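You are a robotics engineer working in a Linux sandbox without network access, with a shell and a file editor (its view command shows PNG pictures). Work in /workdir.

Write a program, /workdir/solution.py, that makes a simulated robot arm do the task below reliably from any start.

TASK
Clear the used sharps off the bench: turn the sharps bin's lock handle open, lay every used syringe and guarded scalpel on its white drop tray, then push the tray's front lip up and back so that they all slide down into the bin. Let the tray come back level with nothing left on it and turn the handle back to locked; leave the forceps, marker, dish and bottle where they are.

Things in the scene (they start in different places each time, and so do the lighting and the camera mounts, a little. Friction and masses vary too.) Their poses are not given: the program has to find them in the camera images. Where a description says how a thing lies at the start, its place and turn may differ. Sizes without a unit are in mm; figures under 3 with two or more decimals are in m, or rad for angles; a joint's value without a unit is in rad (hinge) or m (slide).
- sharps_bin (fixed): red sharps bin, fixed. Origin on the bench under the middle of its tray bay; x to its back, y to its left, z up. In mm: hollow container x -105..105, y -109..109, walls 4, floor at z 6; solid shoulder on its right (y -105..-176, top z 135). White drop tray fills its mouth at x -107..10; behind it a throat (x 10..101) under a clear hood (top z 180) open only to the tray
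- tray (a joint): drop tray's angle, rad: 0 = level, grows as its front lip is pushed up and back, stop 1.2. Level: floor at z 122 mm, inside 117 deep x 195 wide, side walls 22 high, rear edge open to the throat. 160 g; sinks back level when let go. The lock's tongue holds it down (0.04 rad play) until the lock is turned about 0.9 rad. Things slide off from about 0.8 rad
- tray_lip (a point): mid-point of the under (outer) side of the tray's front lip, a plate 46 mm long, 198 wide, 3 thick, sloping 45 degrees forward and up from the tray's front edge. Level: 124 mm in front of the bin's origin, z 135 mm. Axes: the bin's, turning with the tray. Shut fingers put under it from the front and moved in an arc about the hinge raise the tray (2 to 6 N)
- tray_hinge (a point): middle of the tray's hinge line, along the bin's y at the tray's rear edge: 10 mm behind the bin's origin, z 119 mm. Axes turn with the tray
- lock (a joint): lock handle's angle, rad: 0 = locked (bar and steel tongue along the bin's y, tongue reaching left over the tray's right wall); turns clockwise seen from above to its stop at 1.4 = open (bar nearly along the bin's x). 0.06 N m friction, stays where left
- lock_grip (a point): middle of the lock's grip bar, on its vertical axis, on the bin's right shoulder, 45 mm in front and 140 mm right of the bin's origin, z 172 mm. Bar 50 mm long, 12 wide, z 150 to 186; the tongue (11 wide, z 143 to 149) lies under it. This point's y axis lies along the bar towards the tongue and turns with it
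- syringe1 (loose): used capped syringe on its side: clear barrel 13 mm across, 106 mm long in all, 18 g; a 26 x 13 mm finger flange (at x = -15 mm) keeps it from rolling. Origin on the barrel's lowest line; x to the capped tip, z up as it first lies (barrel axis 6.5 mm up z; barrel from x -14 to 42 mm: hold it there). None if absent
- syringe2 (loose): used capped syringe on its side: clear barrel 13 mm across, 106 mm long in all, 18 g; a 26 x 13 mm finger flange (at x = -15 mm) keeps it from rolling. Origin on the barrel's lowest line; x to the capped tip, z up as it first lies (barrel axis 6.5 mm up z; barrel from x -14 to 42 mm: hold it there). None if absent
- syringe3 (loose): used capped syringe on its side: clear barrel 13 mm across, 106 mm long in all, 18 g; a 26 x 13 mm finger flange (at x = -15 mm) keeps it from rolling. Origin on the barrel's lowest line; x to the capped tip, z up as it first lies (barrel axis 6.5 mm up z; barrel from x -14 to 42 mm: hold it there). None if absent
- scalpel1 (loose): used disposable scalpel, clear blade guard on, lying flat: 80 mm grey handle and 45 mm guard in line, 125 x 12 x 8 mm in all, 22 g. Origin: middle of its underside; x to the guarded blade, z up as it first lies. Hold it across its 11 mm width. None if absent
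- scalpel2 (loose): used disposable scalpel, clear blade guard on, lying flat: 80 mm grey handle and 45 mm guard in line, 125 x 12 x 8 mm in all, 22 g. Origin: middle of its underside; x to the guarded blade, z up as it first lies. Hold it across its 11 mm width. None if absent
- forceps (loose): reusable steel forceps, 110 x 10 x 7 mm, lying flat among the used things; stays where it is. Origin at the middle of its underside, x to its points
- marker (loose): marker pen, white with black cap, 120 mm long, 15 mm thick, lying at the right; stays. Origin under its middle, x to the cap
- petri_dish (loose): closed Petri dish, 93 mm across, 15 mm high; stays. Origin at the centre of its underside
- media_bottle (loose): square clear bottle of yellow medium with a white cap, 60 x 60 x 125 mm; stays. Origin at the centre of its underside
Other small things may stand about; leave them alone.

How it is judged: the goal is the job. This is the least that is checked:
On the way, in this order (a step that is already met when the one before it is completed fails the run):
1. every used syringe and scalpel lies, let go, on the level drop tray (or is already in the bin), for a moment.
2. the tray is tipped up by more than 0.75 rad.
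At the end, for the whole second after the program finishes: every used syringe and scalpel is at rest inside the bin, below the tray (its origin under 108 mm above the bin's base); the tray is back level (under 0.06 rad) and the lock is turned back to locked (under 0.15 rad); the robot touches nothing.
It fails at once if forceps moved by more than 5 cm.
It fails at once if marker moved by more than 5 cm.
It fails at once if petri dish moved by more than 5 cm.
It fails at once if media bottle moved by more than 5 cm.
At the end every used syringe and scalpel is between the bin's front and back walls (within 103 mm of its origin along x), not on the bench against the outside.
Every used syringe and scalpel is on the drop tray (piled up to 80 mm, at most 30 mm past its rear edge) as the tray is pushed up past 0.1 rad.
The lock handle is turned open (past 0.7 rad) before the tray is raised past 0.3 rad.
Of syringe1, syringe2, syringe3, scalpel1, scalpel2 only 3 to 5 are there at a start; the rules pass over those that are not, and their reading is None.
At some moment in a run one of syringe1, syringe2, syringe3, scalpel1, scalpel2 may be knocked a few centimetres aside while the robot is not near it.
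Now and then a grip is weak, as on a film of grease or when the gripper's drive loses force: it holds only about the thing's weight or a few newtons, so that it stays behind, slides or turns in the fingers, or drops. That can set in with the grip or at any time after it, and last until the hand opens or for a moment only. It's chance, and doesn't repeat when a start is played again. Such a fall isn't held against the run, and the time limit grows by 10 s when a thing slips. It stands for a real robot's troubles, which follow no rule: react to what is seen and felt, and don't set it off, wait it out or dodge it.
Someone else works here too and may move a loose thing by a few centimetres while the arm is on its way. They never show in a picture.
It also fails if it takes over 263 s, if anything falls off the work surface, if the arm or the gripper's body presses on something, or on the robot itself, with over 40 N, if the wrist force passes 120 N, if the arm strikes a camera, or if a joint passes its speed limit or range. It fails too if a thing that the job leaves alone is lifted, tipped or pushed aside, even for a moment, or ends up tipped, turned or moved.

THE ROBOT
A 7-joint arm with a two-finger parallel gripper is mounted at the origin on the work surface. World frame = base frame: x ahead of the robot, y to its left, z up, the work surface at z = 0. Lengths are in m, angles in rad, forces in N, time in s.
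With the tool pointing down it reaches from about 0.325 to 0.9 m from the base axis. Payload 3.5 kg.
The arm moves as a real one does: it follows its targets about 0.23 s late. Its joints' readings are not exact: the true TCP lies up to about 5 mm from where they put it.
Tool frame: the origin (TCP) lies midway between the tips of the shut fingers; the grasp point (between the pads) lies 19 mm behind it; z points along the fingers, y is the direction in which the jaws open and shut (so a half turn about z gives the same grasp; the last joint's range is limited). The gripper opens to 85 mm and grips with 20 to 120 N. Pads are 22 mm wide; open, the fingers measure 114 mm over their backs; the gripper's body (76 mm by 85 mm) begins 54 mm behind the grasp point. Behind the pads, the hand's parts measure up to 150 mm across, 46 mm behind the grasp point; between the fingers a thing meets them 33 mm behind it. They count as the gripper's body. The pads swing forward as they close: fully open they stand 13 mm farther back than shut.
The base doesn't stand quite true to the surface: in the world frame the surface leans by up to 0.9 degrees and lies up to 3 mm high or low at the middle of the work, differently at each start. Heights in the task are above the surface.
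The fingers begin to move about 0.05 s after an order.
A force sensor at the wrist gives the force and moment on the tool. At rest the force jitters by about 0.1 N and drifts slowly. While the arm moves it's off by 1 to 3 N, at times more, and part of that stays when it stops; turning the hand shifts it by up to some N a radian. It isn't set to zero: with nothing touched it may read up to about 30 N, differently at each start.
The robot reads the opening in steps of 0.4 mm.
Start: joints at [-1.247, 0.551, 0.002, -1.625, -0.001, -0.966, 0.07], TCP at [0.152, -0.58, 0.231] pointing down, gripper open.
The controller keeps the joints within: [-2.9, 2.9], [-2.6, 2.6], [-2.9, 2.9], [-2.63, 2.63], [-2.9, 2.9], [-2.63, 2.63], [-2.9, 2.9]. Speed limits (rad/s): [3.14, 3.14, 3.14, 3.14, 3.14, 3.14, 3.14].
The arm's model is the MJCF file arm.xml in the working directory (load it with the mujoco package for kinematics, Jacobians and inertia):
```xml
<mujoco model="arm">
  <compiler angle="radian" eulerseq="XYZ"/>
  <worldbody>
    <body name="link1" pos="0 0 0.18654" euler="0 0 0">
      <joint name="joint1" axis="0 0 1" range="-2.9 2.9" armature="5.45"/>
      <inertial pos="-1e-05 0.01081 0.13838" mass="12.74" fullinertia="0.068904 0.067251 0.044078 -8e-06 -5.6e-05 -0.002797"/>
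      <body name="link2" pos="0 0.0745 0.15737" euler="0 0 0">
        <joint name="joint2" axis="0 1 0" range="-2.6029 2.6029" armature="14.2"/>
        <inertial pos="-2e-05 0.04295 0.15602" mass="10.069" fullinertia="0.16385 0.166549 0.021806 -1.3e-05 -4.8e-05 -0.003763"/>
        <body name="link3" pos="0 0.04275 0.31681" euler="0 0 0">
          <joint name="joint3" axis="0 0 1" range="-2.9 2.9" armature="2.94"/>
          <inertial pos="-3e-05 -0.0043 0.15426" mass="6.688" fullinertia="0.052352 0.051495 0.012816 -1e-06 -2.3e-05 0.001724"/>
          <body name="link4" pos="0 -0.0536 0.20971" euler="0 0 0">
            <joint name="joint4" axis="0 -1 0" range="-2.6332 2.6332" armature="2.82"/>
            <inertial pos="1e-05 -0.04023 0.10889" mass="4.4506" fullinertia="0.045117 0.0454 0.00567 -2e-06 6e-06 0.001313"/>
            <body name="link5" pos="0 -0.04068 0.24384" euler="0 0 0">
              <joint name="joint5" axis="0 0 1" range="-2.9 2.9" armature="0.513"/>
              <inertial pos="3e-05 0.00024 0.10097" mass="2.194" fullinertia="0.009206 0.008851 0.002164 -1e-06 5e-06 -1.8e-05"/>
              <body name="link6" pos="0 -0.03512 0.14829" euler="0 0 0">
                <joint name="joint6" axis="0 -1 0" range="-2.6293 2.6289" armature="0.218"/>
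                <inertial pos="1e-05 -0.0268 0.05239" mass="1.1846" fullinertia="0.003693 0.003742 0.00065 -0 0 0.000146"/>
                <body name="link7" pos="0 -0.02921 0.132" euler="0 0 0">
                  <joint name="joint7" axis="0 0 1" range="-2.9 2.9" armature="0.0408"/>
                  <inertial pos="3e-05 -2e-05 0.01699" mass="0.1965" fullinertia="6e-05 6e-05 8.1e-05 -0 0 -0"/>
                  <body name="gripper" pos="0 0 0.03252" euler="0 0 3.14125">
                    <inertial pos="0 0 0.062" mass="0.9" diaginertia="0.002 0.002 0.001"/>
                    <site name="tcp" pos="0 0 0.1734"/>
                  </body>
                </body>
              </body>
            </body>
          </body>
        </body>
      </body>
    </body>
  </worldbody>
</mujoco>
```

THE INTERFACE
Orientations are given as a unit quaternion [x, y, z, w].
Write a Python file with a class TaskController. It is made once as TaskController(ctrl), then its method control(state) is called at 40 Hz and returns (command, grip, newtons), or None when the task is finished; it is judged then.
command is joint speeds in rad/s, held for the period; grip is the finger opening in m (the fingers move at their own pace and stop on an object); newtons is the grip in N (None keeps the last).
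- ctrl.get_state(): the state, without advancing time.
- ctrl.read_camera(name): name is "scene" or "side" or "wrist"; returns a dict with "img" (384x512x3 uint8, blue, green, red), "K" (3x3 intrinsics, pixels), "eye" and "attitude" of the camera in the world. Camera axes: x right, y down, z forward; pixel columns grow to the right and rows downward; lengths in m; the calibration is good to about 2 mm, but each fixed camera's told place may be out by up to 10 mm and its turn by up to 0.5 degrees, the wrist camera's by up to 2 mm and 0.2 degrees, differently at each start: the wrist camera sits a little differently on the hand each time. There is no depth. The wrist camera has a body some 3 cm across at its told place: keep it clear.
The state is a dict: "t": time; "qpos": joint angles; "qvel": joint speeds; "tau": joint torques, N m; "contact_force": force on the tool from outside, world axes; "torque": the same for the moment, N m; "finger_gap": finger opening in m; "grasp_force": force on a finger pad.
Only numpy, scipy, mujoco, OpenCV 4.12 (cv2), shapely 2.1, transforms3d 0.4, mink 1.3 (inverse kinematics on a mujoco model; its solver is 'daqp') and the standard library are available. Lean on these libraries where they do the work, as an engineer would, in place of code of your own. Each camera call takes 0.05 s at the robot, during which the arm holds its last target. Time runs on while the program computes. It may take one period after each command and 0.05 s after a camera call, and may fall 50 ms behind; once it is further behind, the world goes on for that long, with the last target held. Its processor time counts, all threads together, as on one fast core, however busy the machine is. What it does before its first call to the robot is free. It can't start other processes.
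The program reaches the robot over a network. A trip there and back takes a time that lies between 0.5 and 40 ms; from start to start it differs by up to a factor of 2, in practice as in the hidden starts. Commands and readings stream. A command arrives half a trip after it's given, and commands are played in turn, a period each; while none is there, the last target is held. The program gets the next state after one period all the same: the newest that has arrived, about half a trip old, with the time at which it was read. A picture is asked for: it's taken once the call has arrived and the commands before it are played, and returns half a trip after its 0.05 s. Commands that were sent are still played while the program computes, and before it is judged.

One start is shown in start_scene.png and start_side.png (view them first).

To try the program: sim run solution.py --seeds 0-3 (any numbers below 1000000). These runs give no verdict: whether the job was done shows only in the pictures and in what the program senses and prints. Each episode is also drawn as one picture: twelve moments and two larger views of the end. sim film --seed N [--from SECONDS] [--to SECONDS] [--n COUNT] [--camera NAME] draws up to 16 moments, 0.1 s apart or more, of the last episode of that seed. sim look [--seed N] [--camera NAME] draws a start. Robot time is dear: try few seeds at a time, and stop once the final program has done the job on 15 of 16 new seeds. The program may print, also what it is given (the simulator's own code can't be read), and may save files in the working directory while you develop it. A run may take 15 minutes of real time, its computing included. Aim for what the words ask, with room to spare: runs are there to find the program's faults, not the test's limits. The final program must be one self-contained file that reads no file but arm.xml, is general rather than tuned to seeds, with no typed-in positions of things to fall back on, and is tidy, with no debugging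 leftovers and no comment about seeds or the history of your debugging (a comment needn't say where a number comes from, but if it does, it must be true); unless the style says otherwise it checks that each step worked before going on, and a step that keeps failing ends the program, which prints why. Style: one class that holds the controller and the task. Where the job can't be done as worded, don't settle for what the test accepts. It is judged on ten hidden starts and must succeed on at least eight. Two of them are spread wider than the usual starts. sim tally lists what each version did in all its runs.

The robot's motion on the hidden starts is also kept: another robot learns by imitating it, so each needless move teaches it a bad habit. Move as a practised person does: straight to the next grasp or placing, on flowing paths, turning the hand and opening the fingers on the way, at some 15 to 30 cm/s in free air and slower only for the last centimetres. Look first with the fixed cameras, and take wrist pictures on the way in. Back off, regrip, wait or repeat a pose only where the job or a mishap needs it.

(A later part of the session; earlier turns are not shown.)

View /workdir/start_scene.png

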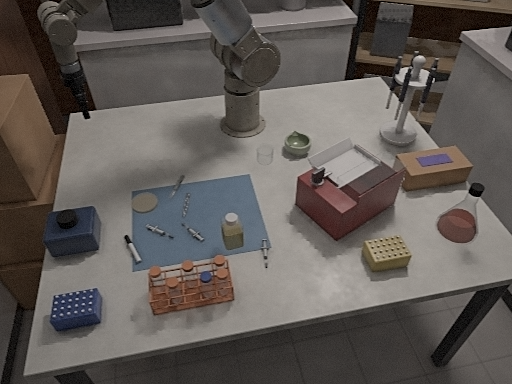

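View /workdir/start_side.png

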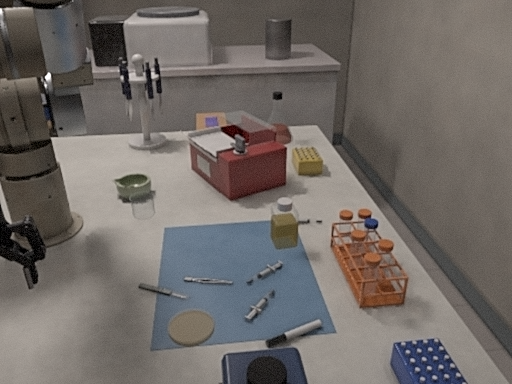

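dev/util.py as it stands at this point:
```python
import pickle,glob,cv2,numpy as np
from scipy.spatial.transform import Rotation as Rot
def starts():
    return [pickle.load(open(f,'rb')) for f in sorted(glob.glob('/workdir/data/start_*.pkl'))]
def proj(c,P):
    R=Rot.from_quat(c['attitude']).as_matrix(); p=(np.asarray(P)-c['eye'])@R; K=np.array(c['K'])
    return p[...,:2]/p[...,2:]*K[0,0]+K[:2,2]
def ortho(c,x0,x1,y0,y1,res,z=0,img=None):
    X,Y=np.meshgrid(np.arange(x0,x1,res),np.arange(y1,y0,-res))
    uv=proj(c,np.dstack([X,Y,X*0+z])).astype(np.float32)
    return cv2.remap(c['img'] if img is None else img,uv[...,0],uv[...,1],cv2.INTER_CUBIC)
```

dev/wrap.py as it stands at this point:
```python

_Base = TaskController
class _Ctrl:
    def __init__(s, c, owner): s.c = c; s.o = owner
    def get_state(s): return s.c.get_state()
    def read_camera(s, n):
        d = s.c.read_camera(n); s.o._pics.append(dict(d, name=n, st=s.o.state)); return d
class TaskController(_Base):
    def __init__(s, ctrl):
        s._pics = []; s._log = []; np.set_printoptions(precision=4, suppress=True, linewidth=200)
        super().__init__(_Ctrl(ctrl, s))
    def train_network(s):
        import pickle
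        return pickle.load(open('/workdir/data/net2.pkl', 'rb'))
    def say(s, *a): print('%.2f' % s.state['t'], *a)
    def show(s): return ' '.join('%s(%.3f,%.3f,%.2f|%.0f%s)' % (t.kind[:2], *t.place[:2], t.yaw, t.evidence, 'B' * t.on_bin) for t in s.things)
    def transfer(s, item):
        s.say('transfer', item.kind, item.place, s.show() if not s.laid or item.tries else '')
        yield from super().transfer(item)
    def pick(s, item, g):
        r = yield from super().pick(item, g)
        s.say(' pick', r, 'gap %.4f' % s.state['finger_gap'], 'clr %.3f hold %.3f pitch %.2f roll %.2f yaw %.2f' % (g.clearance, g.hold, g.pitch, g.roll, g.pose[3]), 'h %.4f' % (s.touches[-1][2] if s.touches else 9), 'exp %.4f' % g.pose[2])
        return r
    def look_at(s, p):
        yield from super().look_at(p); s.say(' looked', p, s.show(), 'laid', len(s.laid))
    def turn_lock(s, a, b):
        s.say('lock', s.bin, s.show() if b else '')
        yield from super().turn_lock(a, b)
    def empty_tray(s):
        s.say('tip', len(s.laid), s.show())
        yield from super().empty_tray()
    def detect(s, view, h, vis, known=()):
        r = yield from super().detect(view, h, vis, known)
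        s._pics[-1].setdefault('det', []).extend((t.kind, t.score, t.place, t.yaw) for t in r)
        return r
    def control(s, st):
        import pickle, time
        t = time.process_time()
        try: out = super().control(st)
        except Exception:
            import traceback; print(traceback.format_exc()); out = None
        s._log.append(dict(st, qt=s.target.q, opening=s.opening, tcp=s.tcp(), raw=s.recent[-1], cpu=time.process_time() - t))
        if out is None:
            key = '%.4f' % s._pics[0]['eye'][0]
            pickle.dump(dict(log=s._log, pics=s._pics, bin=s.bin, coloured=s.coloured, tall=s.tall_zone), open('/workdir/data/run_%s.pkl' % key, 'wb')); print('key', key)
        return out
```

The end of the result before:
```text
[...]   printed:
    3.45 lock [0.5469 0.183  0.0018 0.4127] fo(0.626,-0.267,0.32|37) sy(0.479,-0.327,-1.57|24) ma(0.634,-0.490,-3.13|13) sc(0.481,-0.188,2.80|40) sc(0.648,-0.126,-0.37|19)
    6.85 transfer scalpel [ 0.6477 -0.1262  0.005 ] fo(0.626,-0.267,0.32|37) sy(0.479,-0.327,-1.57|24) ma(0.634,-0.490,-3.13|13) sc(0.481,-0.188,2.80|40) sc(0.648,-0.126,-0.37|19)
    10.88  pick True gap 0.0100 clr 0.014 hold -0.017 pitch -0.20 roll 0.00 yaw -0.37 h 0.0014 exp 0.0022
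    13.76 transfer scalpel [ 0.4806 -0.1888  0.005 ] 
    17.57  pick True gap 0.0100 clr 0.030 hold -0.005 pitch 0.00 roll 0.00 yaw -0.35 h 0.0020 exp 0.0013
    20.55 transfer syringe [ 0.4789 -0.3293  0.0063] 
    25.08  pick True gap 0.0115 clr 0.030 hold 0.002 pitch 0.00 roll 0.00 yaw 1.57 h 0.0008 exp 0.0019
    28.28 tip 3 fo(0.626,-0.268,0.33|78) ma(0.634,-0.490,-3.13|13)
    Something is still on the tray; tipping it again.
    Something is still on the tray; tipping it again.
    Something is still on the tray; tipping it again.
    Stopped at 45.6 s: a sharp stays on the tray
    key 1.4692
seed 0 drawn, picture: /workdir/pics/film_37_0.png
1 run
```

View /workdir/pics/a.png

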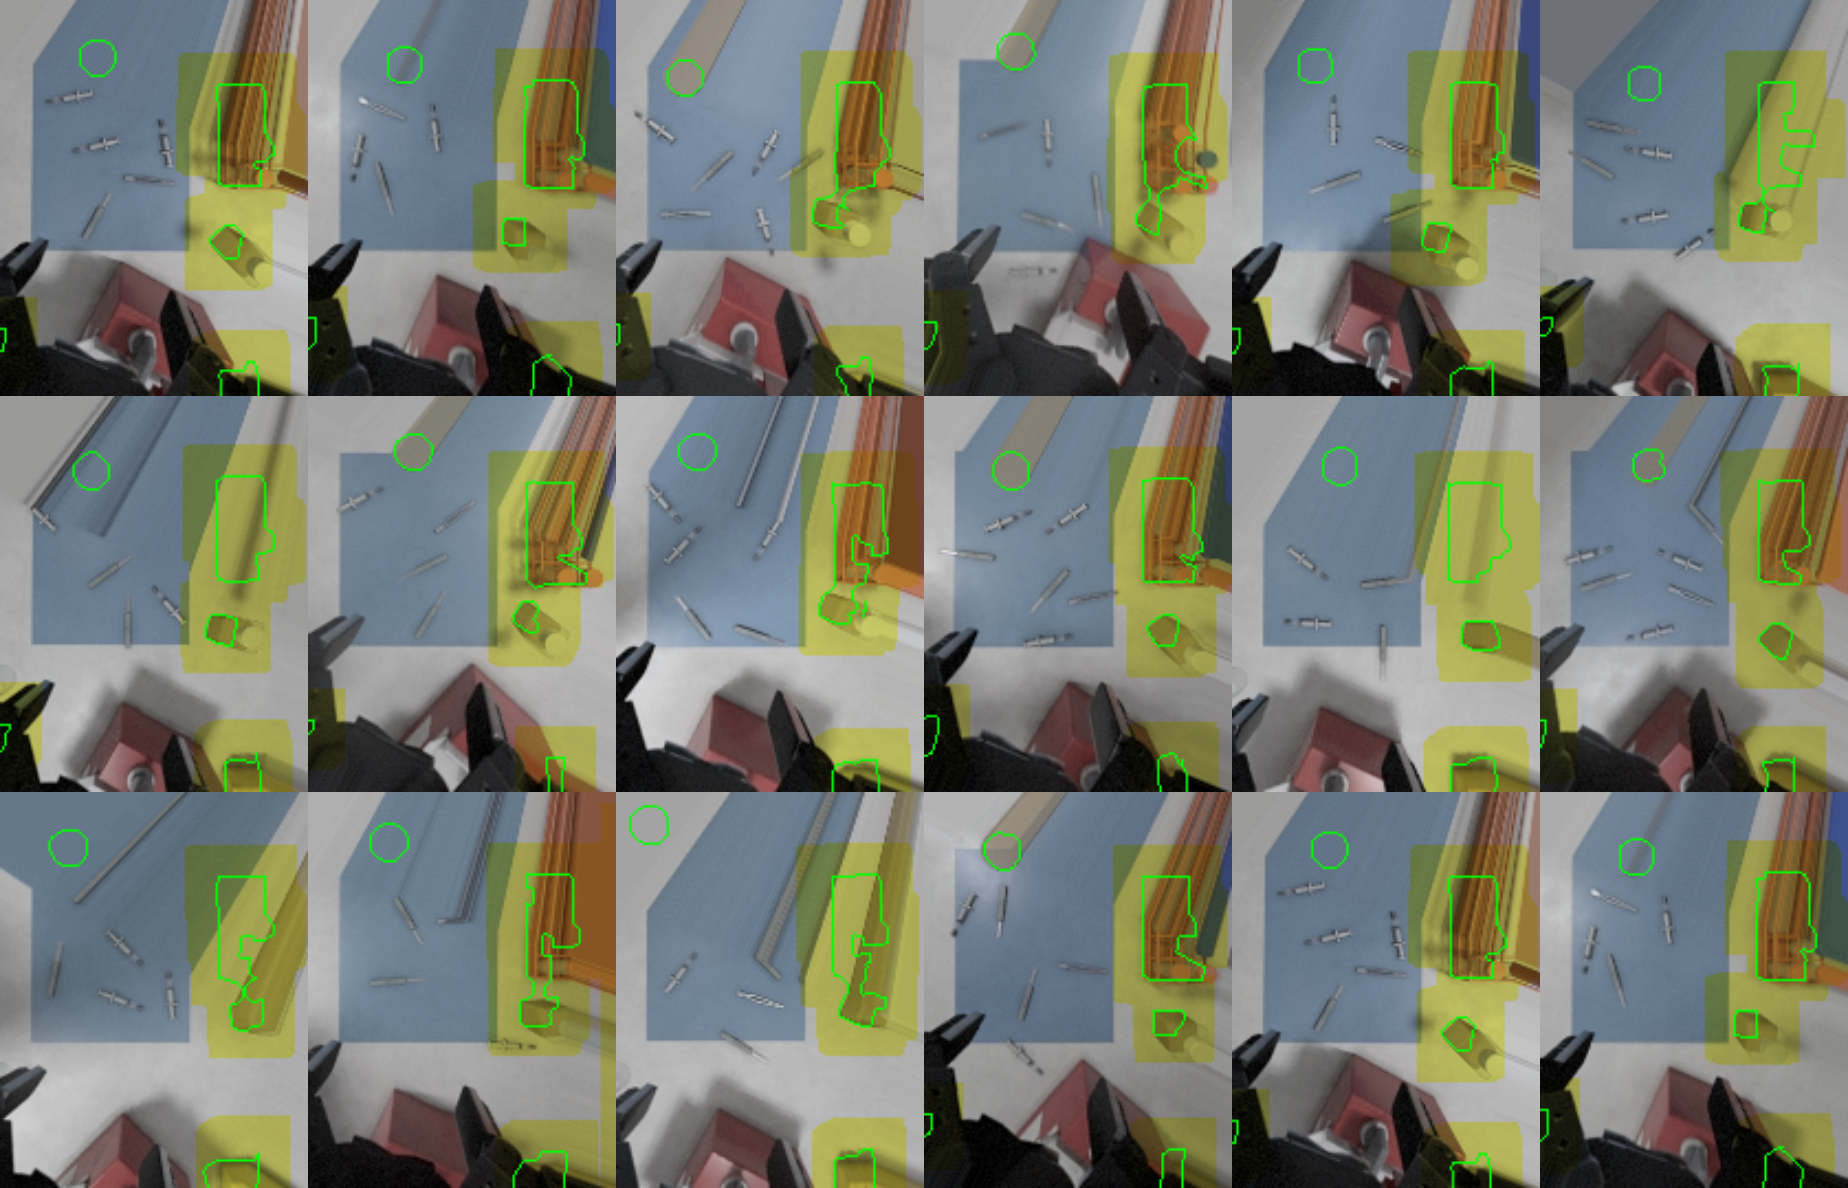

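```bash
cd /workdir; cat > dev/show.py <<'E'
from util import *
import sys
R=pickle.load(open('/workdir/data/run_%s.pkl'%sys.argv[1],'rb'))
t0,t1=(float(sys.argv[2]),float(sys.argv[3])) if len(sys.argv)>2 else (0,999)
ims=[]
for c in R['pics']:
    if not t0<=c['st']['t']<=t1: continue
    im=c['img'].copy(); cv2.putText(im,'%.1f'%c['st']['t'],(3,18),0,.6,(0,255,255),2)
    for k,s,p,a in c.get('det',[]):
        d=np.array([np.cos(a),np.sin(a),0])*.06; u=proj(c,np.array([p-d,p+d,p])).astype(int)
        for q in u[:2]: cv2.circle(im,tuple(q),2,(0,255,0),-1)
        cv2.putText(im,'%s%.0f'%(k[:2],s),tuple(u[2]+[10,-10]),0,.5,(0,0,255),1)
    ims.append(im)
n=4 if len(ims)<=16 else 5 if len(ims)<=25 else 6
ims+=[ims[0]*0]*(-len(ims)%n)
cv2.imwrite('/workdir/pics/a.png',np.vstack([np.hstack(ims[i:i+n]) for i in range(0,len(ims),n)]))
E
cd dev; python show.py 1.4692 3 99
```

View /workdir/pics/a.png

View /workdir/pics/film_37_0.png

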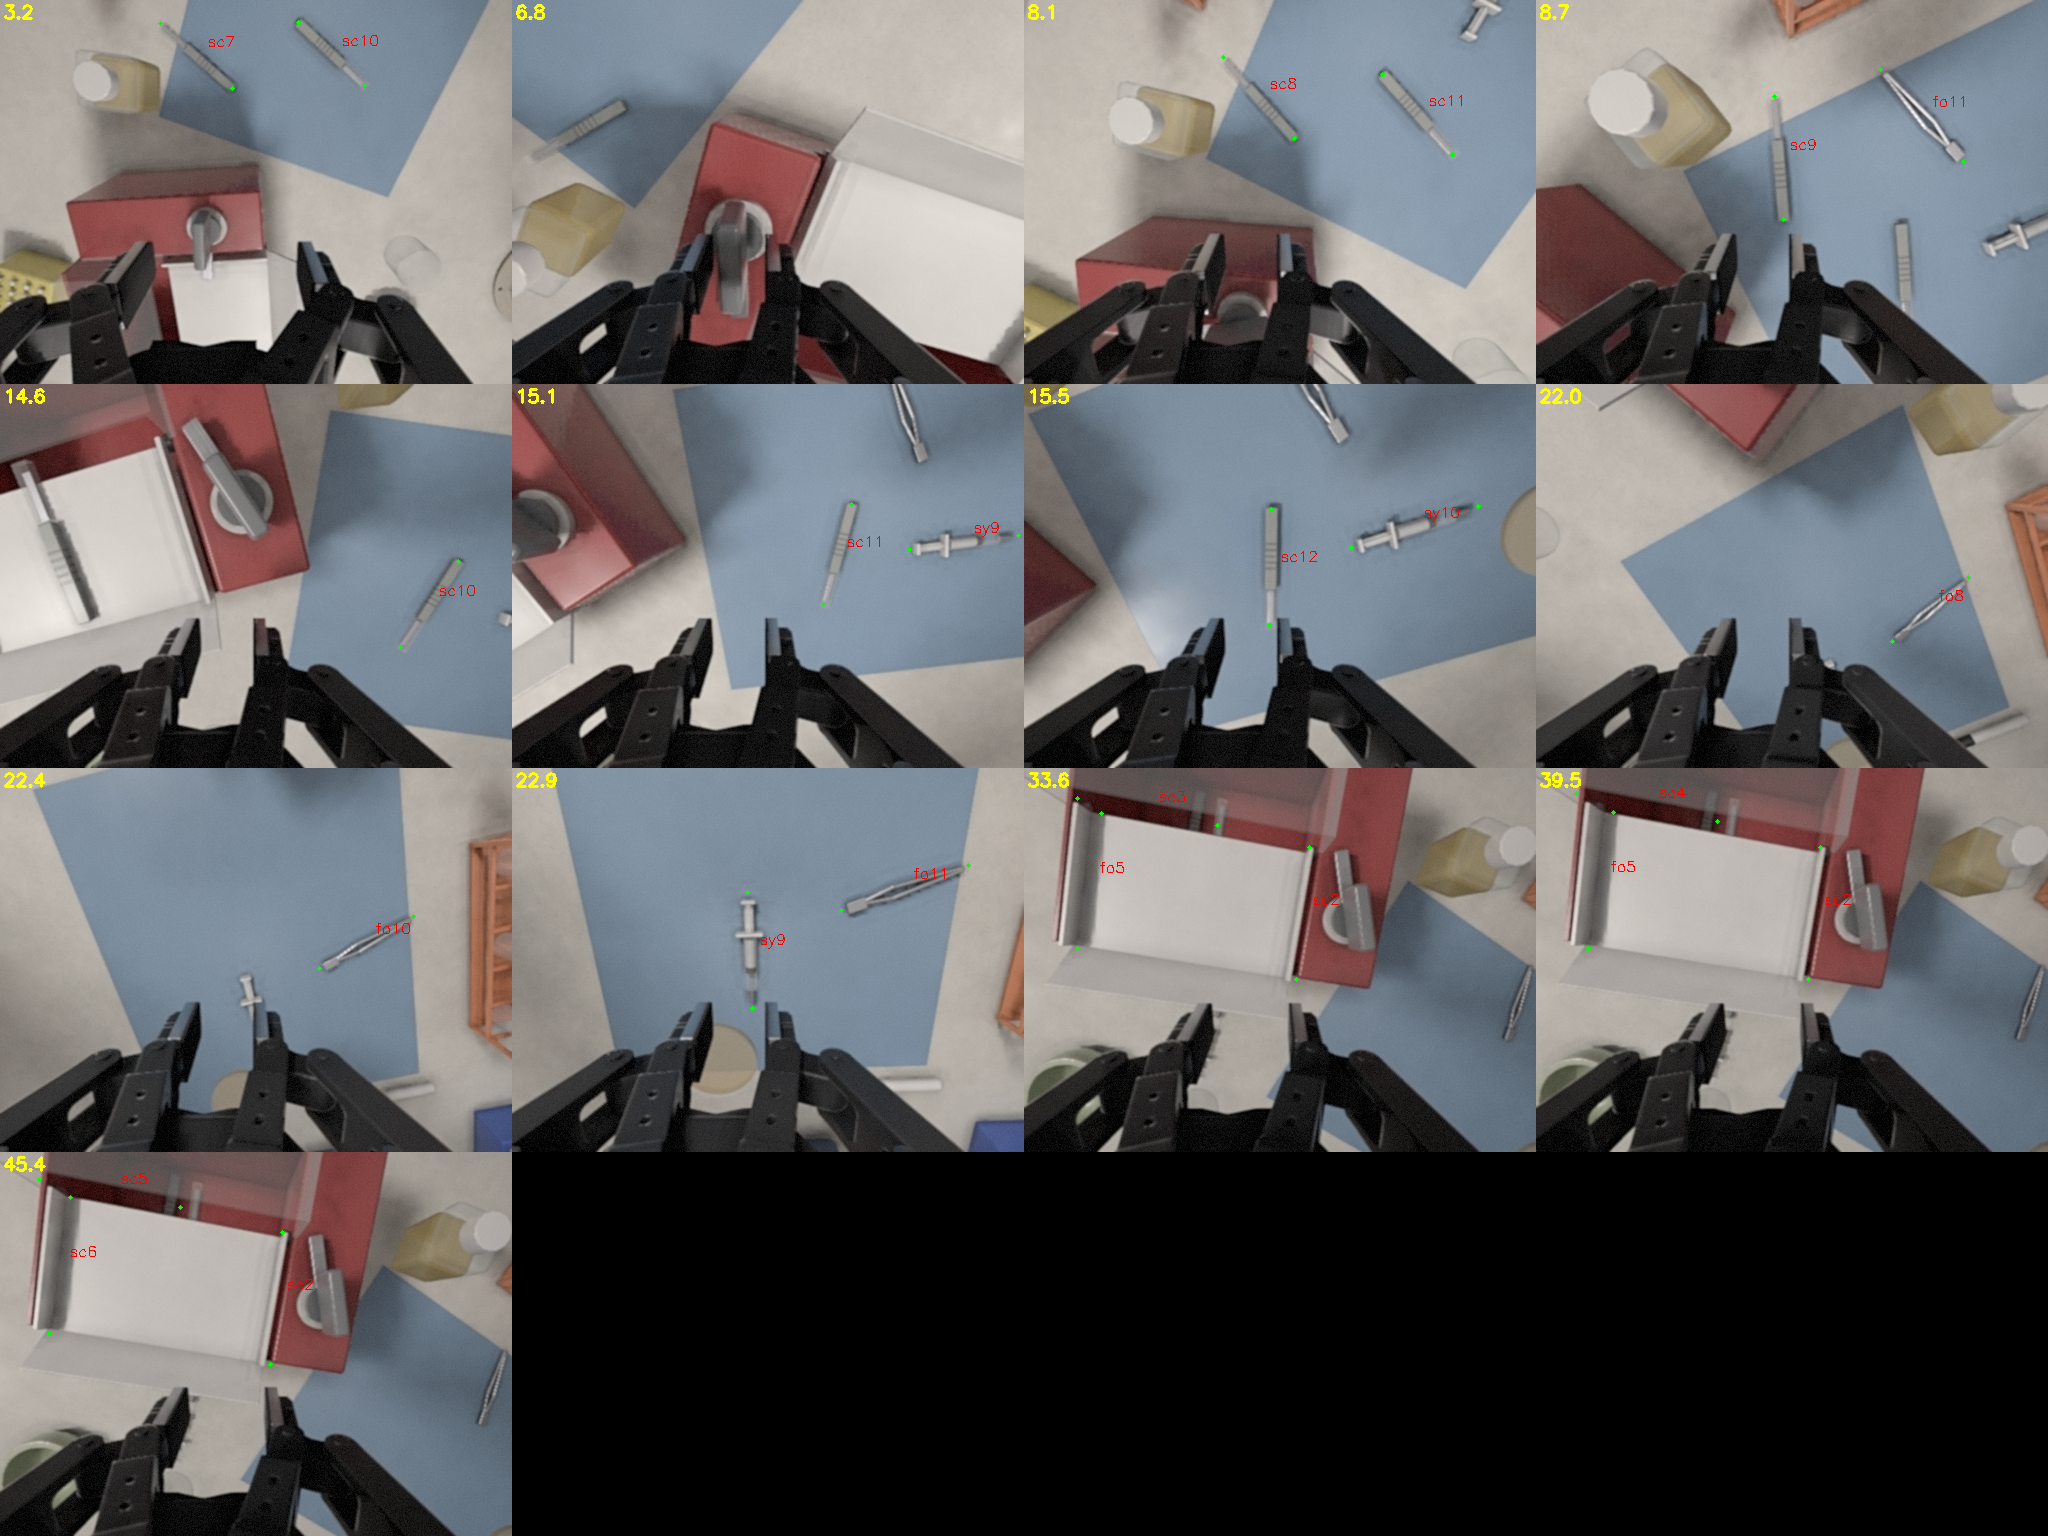

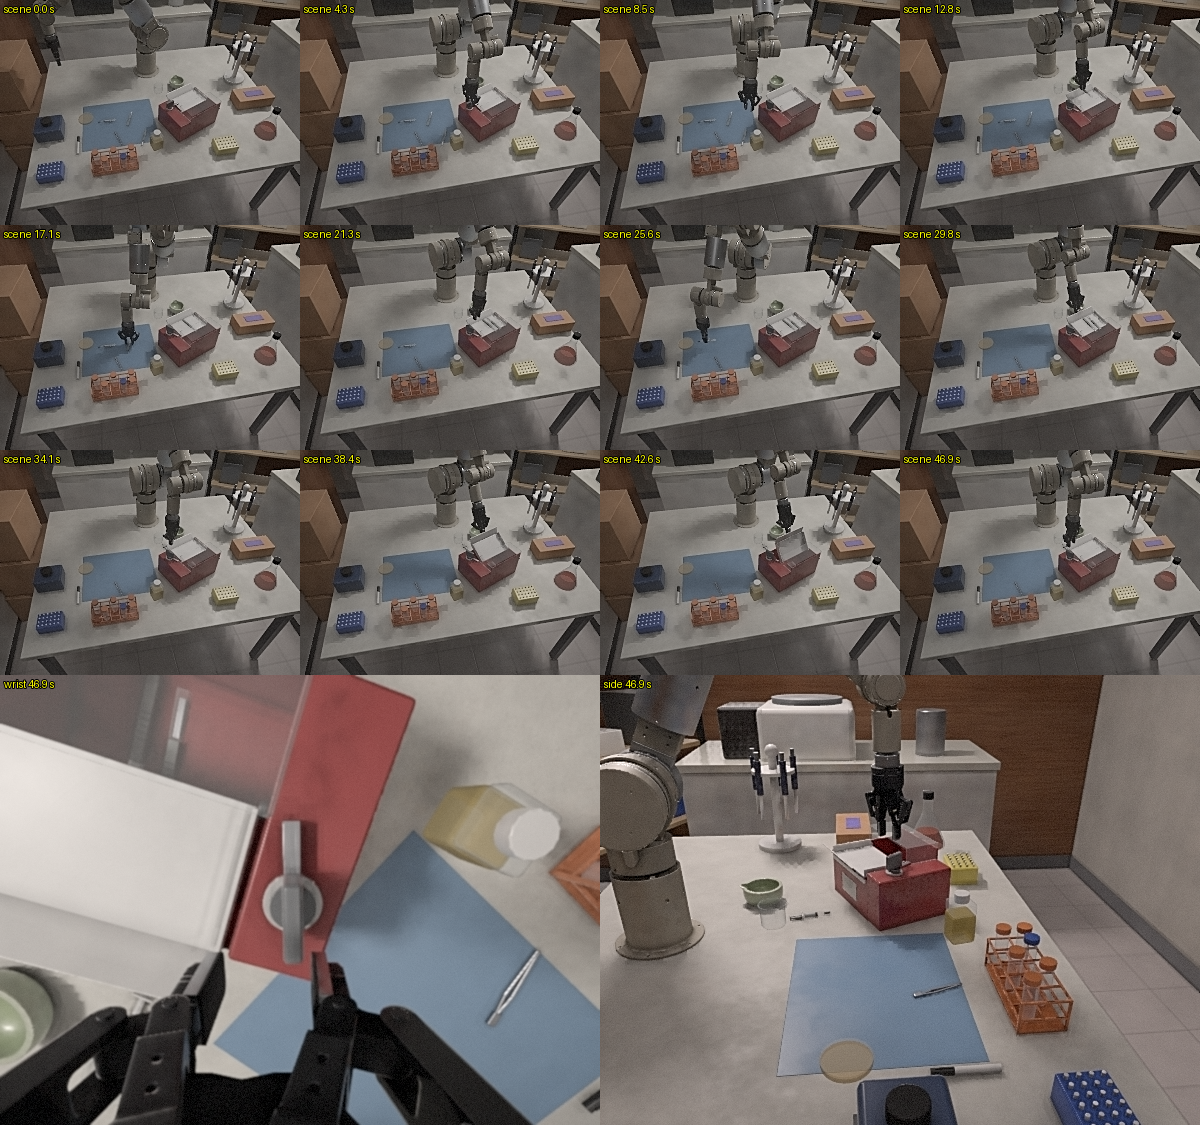

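```bash
cd /workdir; cat > dev/log.py <<'E'
from util import *
import sys
np.set_printoptions(precision=4,suppress=True,linewidth=200)
R=pickle.load(open('/workdir/data/run_%s.pkl'%sys.argv[1],'rb')); b=R['bin']
c,s=np.cos(b[3]),np.sin(b[3])
L=[l for l in R['log'] if float(sys.argv[2])<=l['t']<=float(sys.argv[3])]
for l in L[::int(sys.argv[4])]:
    print('%.2f'%l['t'],l['tcp'],(l['tcp']-b[:3])@np.array([[c,-s,0],[s,c,0],[0,0,1]]),(l['contact_force']-L[0]['contact_force']).round(1),'%.4f %.3f %.1f'%(l['finger_gap'],l['opening'],l['grasp_force']),'%.0f'%(l['cpu']*1000))
E
cd dev; python log.py 1.4692 24 32 3; cd ..; sim film --seed 0 --from 26.6 --to 29.6 --n 16 --camera side
```

```text
24.01 [ 0.4807 -0.331   0.0132] [-0.2688 -0.4431  0.0127] [0. 0. 0.] 0.0279 0.028 0.0 0
24.08 [ 0.4806 -0.331   0.0108] [-0.2688 -0.443   0.0103] [ 0.2  0.1 -0.4] 0.0279 0.028 0.0 0
24.16 [ 0.4805 -0.3309  0.0089] [-0.2689 -0.443   0.0083] [0.2 0.  0.4] 0.0279 0.028 0.0 0
24.23 [ 0.4805 -0.3309  0.0074] [-0.2689 -0.4429  0.0069] [0.9 0.  0.1] 0.0279 0.028 0.0 0
24.31 [ 0.4805 -0.3309  0.0062] [-0.2689 -0.443   0.0057] [ 0.5 -0.5  0.1] 0.0279 0.028 0.0 1
24.38 [ 0.4805 -0.331   0.0052] [-0.2689 -0.443   0.0047] [ 0.1 -0.3  0.1] 0.0279 0.028 0.0 0
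24.46 [ 0.4805 -0.3309  0.0042] [-0.2689 -0.4429  0.0037] [-0.1 -0.5  0.2] 0.0279 0.028 0.0 0
24.53 [ 0.4804 -0.3309  0.0033] [-0.2689 -0.4429  0.0027] [ 0.1 -0.5  0.5] 0.0279 0.028 0.0 0
24.61 [ 0.4804 -0.3309  0.0023] [-0.2689 -0.4429  0.0018] [ 0.7 -0.1  0.5] 0.0279 0.028 0.0 0
24.68 [ 0.4804 -0.3309  0.0014] [-0.269  -0.4429  0.0008] [-0.2  0.3  0.3] 0.0279 0.028 0.0 0
24.76 [ 0.4804 -0.3309  0.0008] [-0.269  -0.4429  0.0003] [-0.8  1.7  7.5] 0.0279 0.028 3.6 0
24.83 [ 0.4803 -0.3309  0.0007] [-0.269  -0.4429  0.0002] [-0.7  2.8 15.8] 0.0279 0.000 8.0 0
24.91 [ 0.4793 -0.3309  0.0009] [-0.27   -0.4424  0.0004] [-5.8  0.7 13. ] 0.0255 0.000 6.6 0
24.98 [ 0.4785 -0.3316  0.0014] [-0.271  -0.4428  0.0008] [-1.8 -1.6  2.3] 0.0147 0.000 1.0 0
25.06 [ 0.4796 -0.3307  0.0017] [-0.2696 -0.4424  0.0012] [ 0.8  0.8 -0.4] 0.0115 0.000 29.6 1
25.13 [ 0.4795 -0.3312  0.0019] [-0.2699 -0.4428  0.0013] [ 0.  -0.4 -0.3] 0.0115 0.000 29.6 1
25.21 [ 0.4797 -0.3316  0.0022] [-0.2699 -0.4432  0.0017] [ 0.5 -0.9  0.1] 0.0115 0.000 29.6 0
25.28 [ 0.4799 -0.3308  0.0032] [-0.2694 -0.4426  0.0026] [ 0.6 -0.3 -0.4] 0.0115 0.000 29.6 0
25.36 [ 0.4794 -0.3309  0.0063] [-0.2699 -0.4424  0.0058] [-0.7 -0.5 -0.4] 0.0115 0.000 29.6 0
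25.43 [ 0.4793 -0.3305  0.0132] [-0.2698 -0.442   0.0126] [-0.4  0.1 -1.9] 0.0115 0.000 29.6 0
25.51 [ 0.4797 -0.3302  0.0249] [-0.2693 -0.442   0.0244] [ 1.8 -2.3 -1.5] 0.0115 0.000 29.6 0
25.58 [ 0.4793 -0.328   0.0404] [-0.2688 -0.4398  0.0399] [ 2.3 -2.2 -2. ] 0.0115 0.000 29.6 0
25.66 [ 0.4786 -0.3219  0.0574] [-0.267  -0.434   0.0569] [-1.2  0.3 -0.9] 0.0115 0.000 29.6 0
25.73 [ 0.4773 -0.3122  0.0744] [-0.2643 -0.4246  0.0739] [-3.2  0.5  0.9] 0.0115 0.000 29.6 0
25.81 [ 0.4753 -0.2992  0.0902] [-0.2608 -0.4119  0.0896] [-0.4 -1.3  0.3] 0.0115 0.000 29.6 0
25.88 [ 0.473  -0.2837  0.1042] [-0.2567 -0.3967  0.1037] [-0.  -0.2  0.8] 0.0115 0.000 29.6 0
25.96 [ 0.4703 -0.2664  0.1164] [-0.2521 -0.3798  0.1159] [-0.2 -0.5  1.8] 0.0115 0.000 29.6 1
26.03 [ 0.4675 -0.2478  0.1271] [-0.2472 -0.3617  0.1266] [-0.6 -2.1  0.7] 0.0115 0.000 29.6 0
26.11 [ 0.4647 -0.2284  0.1365] [-0.2419 -0.3428  0.1359] [ 1.  -1.5  1.5] 0.0115 0.000 29.6 0
26.18 [ 0.462  -0.2085  0.1447] [-0.2363 -0.3235  0.1441] [-1.6 -0.7 -1.3] 0.0115 0.000 29.6 0
26.26 [ 0.4595 -0.1881  0.1519] [-0.2304 -0.3038  0.1513] [-1.2 -0.1 -0.1] 0.0115 0.000 29.6 0
26.33 [ 0.457  -0.1673  0.1583] [-0.2243 -0.2838  0.1577] [ 0.5 -1.1  0.5] 0.0115 0.000 29.6 0
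26.41 [ 0.4548 -0.1464  0.1639] [-0.2178 -0.2637  0.1634] [ 1.1 -1.   0. ] 0.0115 0.000 29.6 0
26.48 [ 0.4528 -0.1252  0.1688] [-0.2111 -0.2436  0.1683] [-0.1  1.2  1.4] 0.0115 0.000 29.7 0
26.56 [ 0.4512 -0.1039  0.1732] [-0.204  -0.2234  0.1726] [-0.5  0.7 -0.1] 0.0115 0.000 29.7 0
26.63 [ 0.4498 -0.0824  0.1769] [-0.1966 -0.2032  0.1764] [-2.6  3.4  1. ] 0.0115 0.000 29.7 0
26.71 [ 0.4488 -0.0608  0.1801] [-0.1888 -0.1831  0.1795] [-2.7  1.5 -0.4] 0.0115 0.000 29.7 0
26.78 [ 0.4484 -0.0392  0.1827] [-0.1805 -0.1631  0.1821] [-3.5  0.2 -0.7] 0.0115 0.000 29.7 0
26.86 [ 0.4485 -0.0176  0.1847] [-0.1716 -0.1433  0.1842] [-4.5  2.3  0.3] 0.0115 0.000 29.7 0
26.93 [0.4485 0.004  0.1858] [-0.1629 -0.1236  0.1852] [-2.1  2.  -0.4] 0.0115 0.000 29.7 0
27.01 [0.4503 0.0255 0.1866] [-0.1526 -0.1046  0.1861] [-3.5  0.   0.8] 0.0115 0.000 29.7 0
27.08 [0.4538 0.0469 0.1868] [-0.1408 -0.0865  0.1862] [0.5 1.3 0.5] 0.0115 0.000 29.7 0
27.16 [0.4591 0.0675 0.1855] [-0.1276 -0.0698  0.185 ] [-3.1  0.4  0.3] 0.0115 0.000 29.7 0
27.23 [0.4667 0.0862 0.1827] [-0.1131 -0.0558  0.1822] [-1.3  3.3 -0.8] 0.0115 0.000 29.7 1
27.31 [0.4754 0.1017 0.1781] [-0.0989 -0.0451  0.1776] [-0.1  4.2 -2.1] 0.0115 0.000 29.7 0
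27.38 [0.4835 0.1128 0.172 ] [-0.087  -0.0382  0.1715] [-1.4  3.3 -1.6] 0.0115 0.000 29.7 0
27.46 [0.4902 0.1199 0.1649] [-0.0779 -0.0345  0.1644] [-1.5  3.6  0.6] 0.0115 0.000 29.7 1
27.53 [0.4961 0.124  0.1572] [-0.0709 -0.033   0.1566] [-0.3  2.9  0.2] 0.0115 0.000 29.7 0
27.61 [0.5006 0.1267 0.1495] [-0.0657 -0.0325  0.149 ] [-0.9  3.2  0.5] 0.0115 0.000 29.7 0
27.68 [0.5044 0.1287 0.1432] [-0.0613 -0.0321  0.1426] [-1.9  2.3 -1.7] 0.0115 0.000 29.7 0
27.76 [0.5075 0.1303 0.1383] [-0.0579 -0.0319  0.1378] [-1.7  3.5  0.4] 0.0115 0.000 29.7 0
27.83 [0.51   0.1316 0.1347] [-0.0551 -0.0317  0.1341] [-1.7  3.4 -0.1] 0.0115 0.000 29.7 0
27.91 [0.5118 0.1326 0.1319] [-0.053  -0.0315  0.1314] [-0.5  2.  -0.4] 0.0115 0.000 29.7 1
27.98 [0.5131 0.1333 0.1299] [-0.0516 -0.0314  0.1294] [-1.4  2.5 -0.4] 0.0115 0.022 29.7 0
28.06 [0.5139 0.1337 0.1288] [-0.0507 -0.0314  0.1283] [-1.3  2.6  0.4] 0.0139 0.022 0.0 0
28.13 [0.5144 0.1339 0.1284] [-0.0502 -0.0314  0.1278] [-1.4  3.1  0.2] 0.0219 0.022 0.0 0
28.21 [0.5146 0.1341 0.1282] [-0.0499 -0.0313  0.1276] [-1.6  3.  -0. ] 0.0219 0.022 0.0 1
28.28 [0.5148 0.1342 0.1283] [-0.0496 -0.0313  0.1278] [-1.7  2.8 -0.1] 0.0219 0.000 0.0 1
28.36 [0.5143 0.134  0.1298] [-0.0502 -0.0312  0.1293] [-2.   3.  -0.4] 0.0195 0.000 0.0 0
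28.43 [0.514  0.1338 0.1349] [-0.0506 -0.0313  0.1344] [-2.8  2.  -0.6] 0.0111 0.000 29.8 0
28.51 [0.5136 0.1337 0.1442] [-0.051  -0.0313  0.1437] [-2.8  1.4 -1.4] 0.0111 0.000 29.7 1
28.58 [0.5119 0.133  0.1573] [-0.0528 -0.0312  0.1567] [ 1.5  2.4 -1.4] 0.0111 0.000 29.7 0
28.66 [0.5048 0.1313 0.1709] [-0.06   -0.0299  0.1704] [-0.   2.3  1.3] 0.0111 0.000 29.7 0
28.73 [0.4932 0.1294 0.184 ] [-0.0714 -0.0269  0.1835] [-1.6  3.4  0.1] 0.0111 0.000 29.7 1
28.81 [0.4778 0.127  0.1945] [-0.0865 -0.0229  0.194 ] [-0.7  0.9  1.1] 0.0111 0.000 29.7 0
28.88 [0.4602 0.1243 0.2002] [-0.1036 -0.0183  0.1997] [-4.6  1.3  0.4] 0.0111 0.000 29.7 0
28.96 [0.4426 0.1217 0.1994] [-0.1207 -0.0136  0.1988] [-1.5  4.5  2.6] 0.0111 0.000 29.7 0
29.03 [0.4273 0.1204 0.1913] [-0.1353 -0.0086  0.1908] [-2.5  4.4  0.3] 0.0111 0.000 29.7 0
29.11 [0.416  0.1191 0.1777] [-0.1461 -0.0052  0.1771] [-1.1  4.1  0.4] 0.0111 0.000 29.7 0
29.18 [0.4094 0.1185 0.1622] [-0.1524 -0.0031  0.1617] [-1.6  1.  -1.8] 0.0111 0.000 29.7 0
29.26 [0.4078 0.1186 0.1496] [-0.1538 -0.0023  0.1491] [-11.3  -1.9  20.4] 0.0111 0.000 35.9 0
29.33 [0.4084 0.119  0.1413] [-0.1532 -0.0022  0.1407] [-11.2  -2.6  21.1] 0.0111 0.000 39.7 0
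29.41 [0.4092 0.1195 0.1361] [-0.1522 -0.0021  0.1356] [-15.6  -5.3  17.7] 0.0111 0.000 42.0 0
29.48 [0.4106 0.1202 0.1333] [-0.1507 -0.002   0.1327] [-17.7  -4.9  13.5] 0.0111 0.000 44.1 0
29.56 [0.4112 0.1205 0.1325] [-0.15   -0.0019  0.132 ] [-23.2  -7.2  10.2] 0.0111 0.000 44.8 0
29.63 [0.4112 0.1206 0.1336] [-0.15   -0.0019  0.1331] [-25.1  -7.9   1.1] 0.0111 0.000 44.1 0
29.71 [0.4125 0.1211 0.1385] [-0.1486 -0.0019  0.1379] [-28.2  -9.    3.1] 0.0111 0.000 44.6 0
29.78 [0.4147 0.122  0.1459] [-0.1461 -0.002   0.1454] [-31.4  -7.9   8. ] 0.0111 0.000 44.9 0
29.86 [0.4185 0.1236 0.155 ] [-0.142  -0.0021  0.1544] [-30.9  -9.7   9.7] 0.0111 0.000 46.2 0
29.93 [0.4233 0.1255 0.1644] [-0.1369 -0.0023  0.1639] [-30.4  -8.7  11.7] 0.0111 0.000 47.3 0
30.01 [0.428  0.1275 0.1736] [-0.1317 -0.0024  0.1731] [-30.1  -8.8  10.6] 0.0111 0.000 47.3 0
30.08 [0.4343 0.1302 0.183 ] [-0.1249 -0.0024  0.1825] [-28.8  -9.5  17. ] 0.0111 0.000 48.7 0
30.16 [0.4403 0.1328 0.1916] [-0.1184 -0.0025  0.191 ] [-28.9  -9.6  20.7] 0.0111 0.000 49.0 0
30.23 [0.4463 0.1353 0.1992] [-0.1119 -0.0026  0.1987] [-26.7  -9.5  21.5] 0.0111 0.000 49.1 0
30.31 [0.4521 0.1378 0.2059] [-0.1056 -0.0027  0.2053] [-24.5  -8.4  24. ] 0.0111 0.000 49.2 0
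30.38 [0.4604 0.1418 0.2125] [-0.0964 -0.0023  0.212 ] [-1.5  0.4  2.4] 0.0111 0.000 45.6 1
30.46 [0.4656 0.1445 0.2171] [-0.0906 -0.002   0.2165] [-2.4  1.5 -0.5] 0.0111 0.000 46.4 1
30.53 [0.469  0.1464 0.2202] [-0.0867 -0.0016  0.2196] [-2.7  1.   0.7] 0.0111 0.000 46.6 0
30.61 [0.4725 0.1485 0.2227] [-0.0826 -0.0011  0.2221] [-2.6  1.4 -0.8] 0.0111 0.000 46.6 0
30.68 [0.4765 0.1506 0.2255] [-0.0781 -0.0008  0.225 ] [-2.6  1.8 -0.3] 0.0111 0.000 46.5 0
30.76 [0.4805 0.1527 0.2282] [-0.0736 -0.0005  0.2276] [-2.4  2.8 -1. ] 0.0111 0.000 46.4 0
30.83 [0.4845 0.1547 0.2306] [-0.0692 -0.0003  0.23  ] [-1.1  2.8 -1.3] 0.0111 0.000 46.4 0
30.91 [0.4886 0.1566 0.2329] [-0.0646 -0.0002  0.2323] [-2.   1.5 -0.5] 0.0111 0.000 46.8 0
30.98 [0.4928 0.1584 0.2352] [-0.06   -0.0002  0.2347] [-3.4  1.3  2.6] 0.0111 0.000 48.1 0
31.06 [0.4969 0.1602 0.2375] [-0.0556 -0.0002  0.2369] [-3.5  0.6  3.3] 0.0111 0.000 48.6 0
31.13 [0.4999 0.1615 0.239 ] [-0.0523 -0.0002  0.2384] [-2.1  0.2  2.5] 0.0111 0.000 48.0 0
31.21 [0.5012 0.1625 0.2394] [-0.0506  0.0001  0.2388] [-1.6  1.8  0.4] 0.0111 0.000 47.2 0
31.28 [0.502  0.1629 0.2397] [-0.0498  0.0001  0.2392] [-1.6  2.2 -0.3] 0.0111 0.000 47.1 1
31.36 [0.5024 0.163  0.2399] [-0.0494  0.0001  0.2394] [-1.7  2.1 -0.5] 0.0111 0.000 46.9 1
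31.43 [0.5025 0.1631 0.24  ] [-0.0492  0.0001  0.2395] [-1.5  2.1 -1.1] 0.0111 0.000 46.7 0
31.51 [0.5027 0.1631 0.2401] [-0.049   0.0001  0.2396] [-1.6  2.8 -1.3] 0.0111 0.000 46.5 0
31.58 [0.5028 0.1632 0.2402] [-0.0489  0.      0.2397] [-1.7  2.9 -1.6] 0.0111 0.000 46.5 0
31.66 [0.503  0.1632 0.2403] [-0.0488  0.      0.2397] [-1.6  3.1 -1.5] 0.0111 0.000 46.5 1
31.73 [0.503  0.1632 0.2403] [-0.0487 -0.      0.2398] [-1.6  3.3 -1.2] 0.0111 0.000 46.5 0
31.81 [0.5031 0.1631 0.2403] [-0.0487 -0.0001  0.2398] [-1.7  3.2 -1.2] 0.0111 0.000 46.6 0
31.88 [0.5031 0.1631 0.2403] [-0.0487 -0.0001  0.2398] [-1.7  3.2 -1.3] 0.0111 0.000 46.6 0
31.96 [0.503  0.163  0.2402] [-0.0489 -0.0002  0.2397] [-1.9  3.6  0. ] 0.0111 0.000 47.0 1
picture: /workdir/pics/part_0_0.png
```

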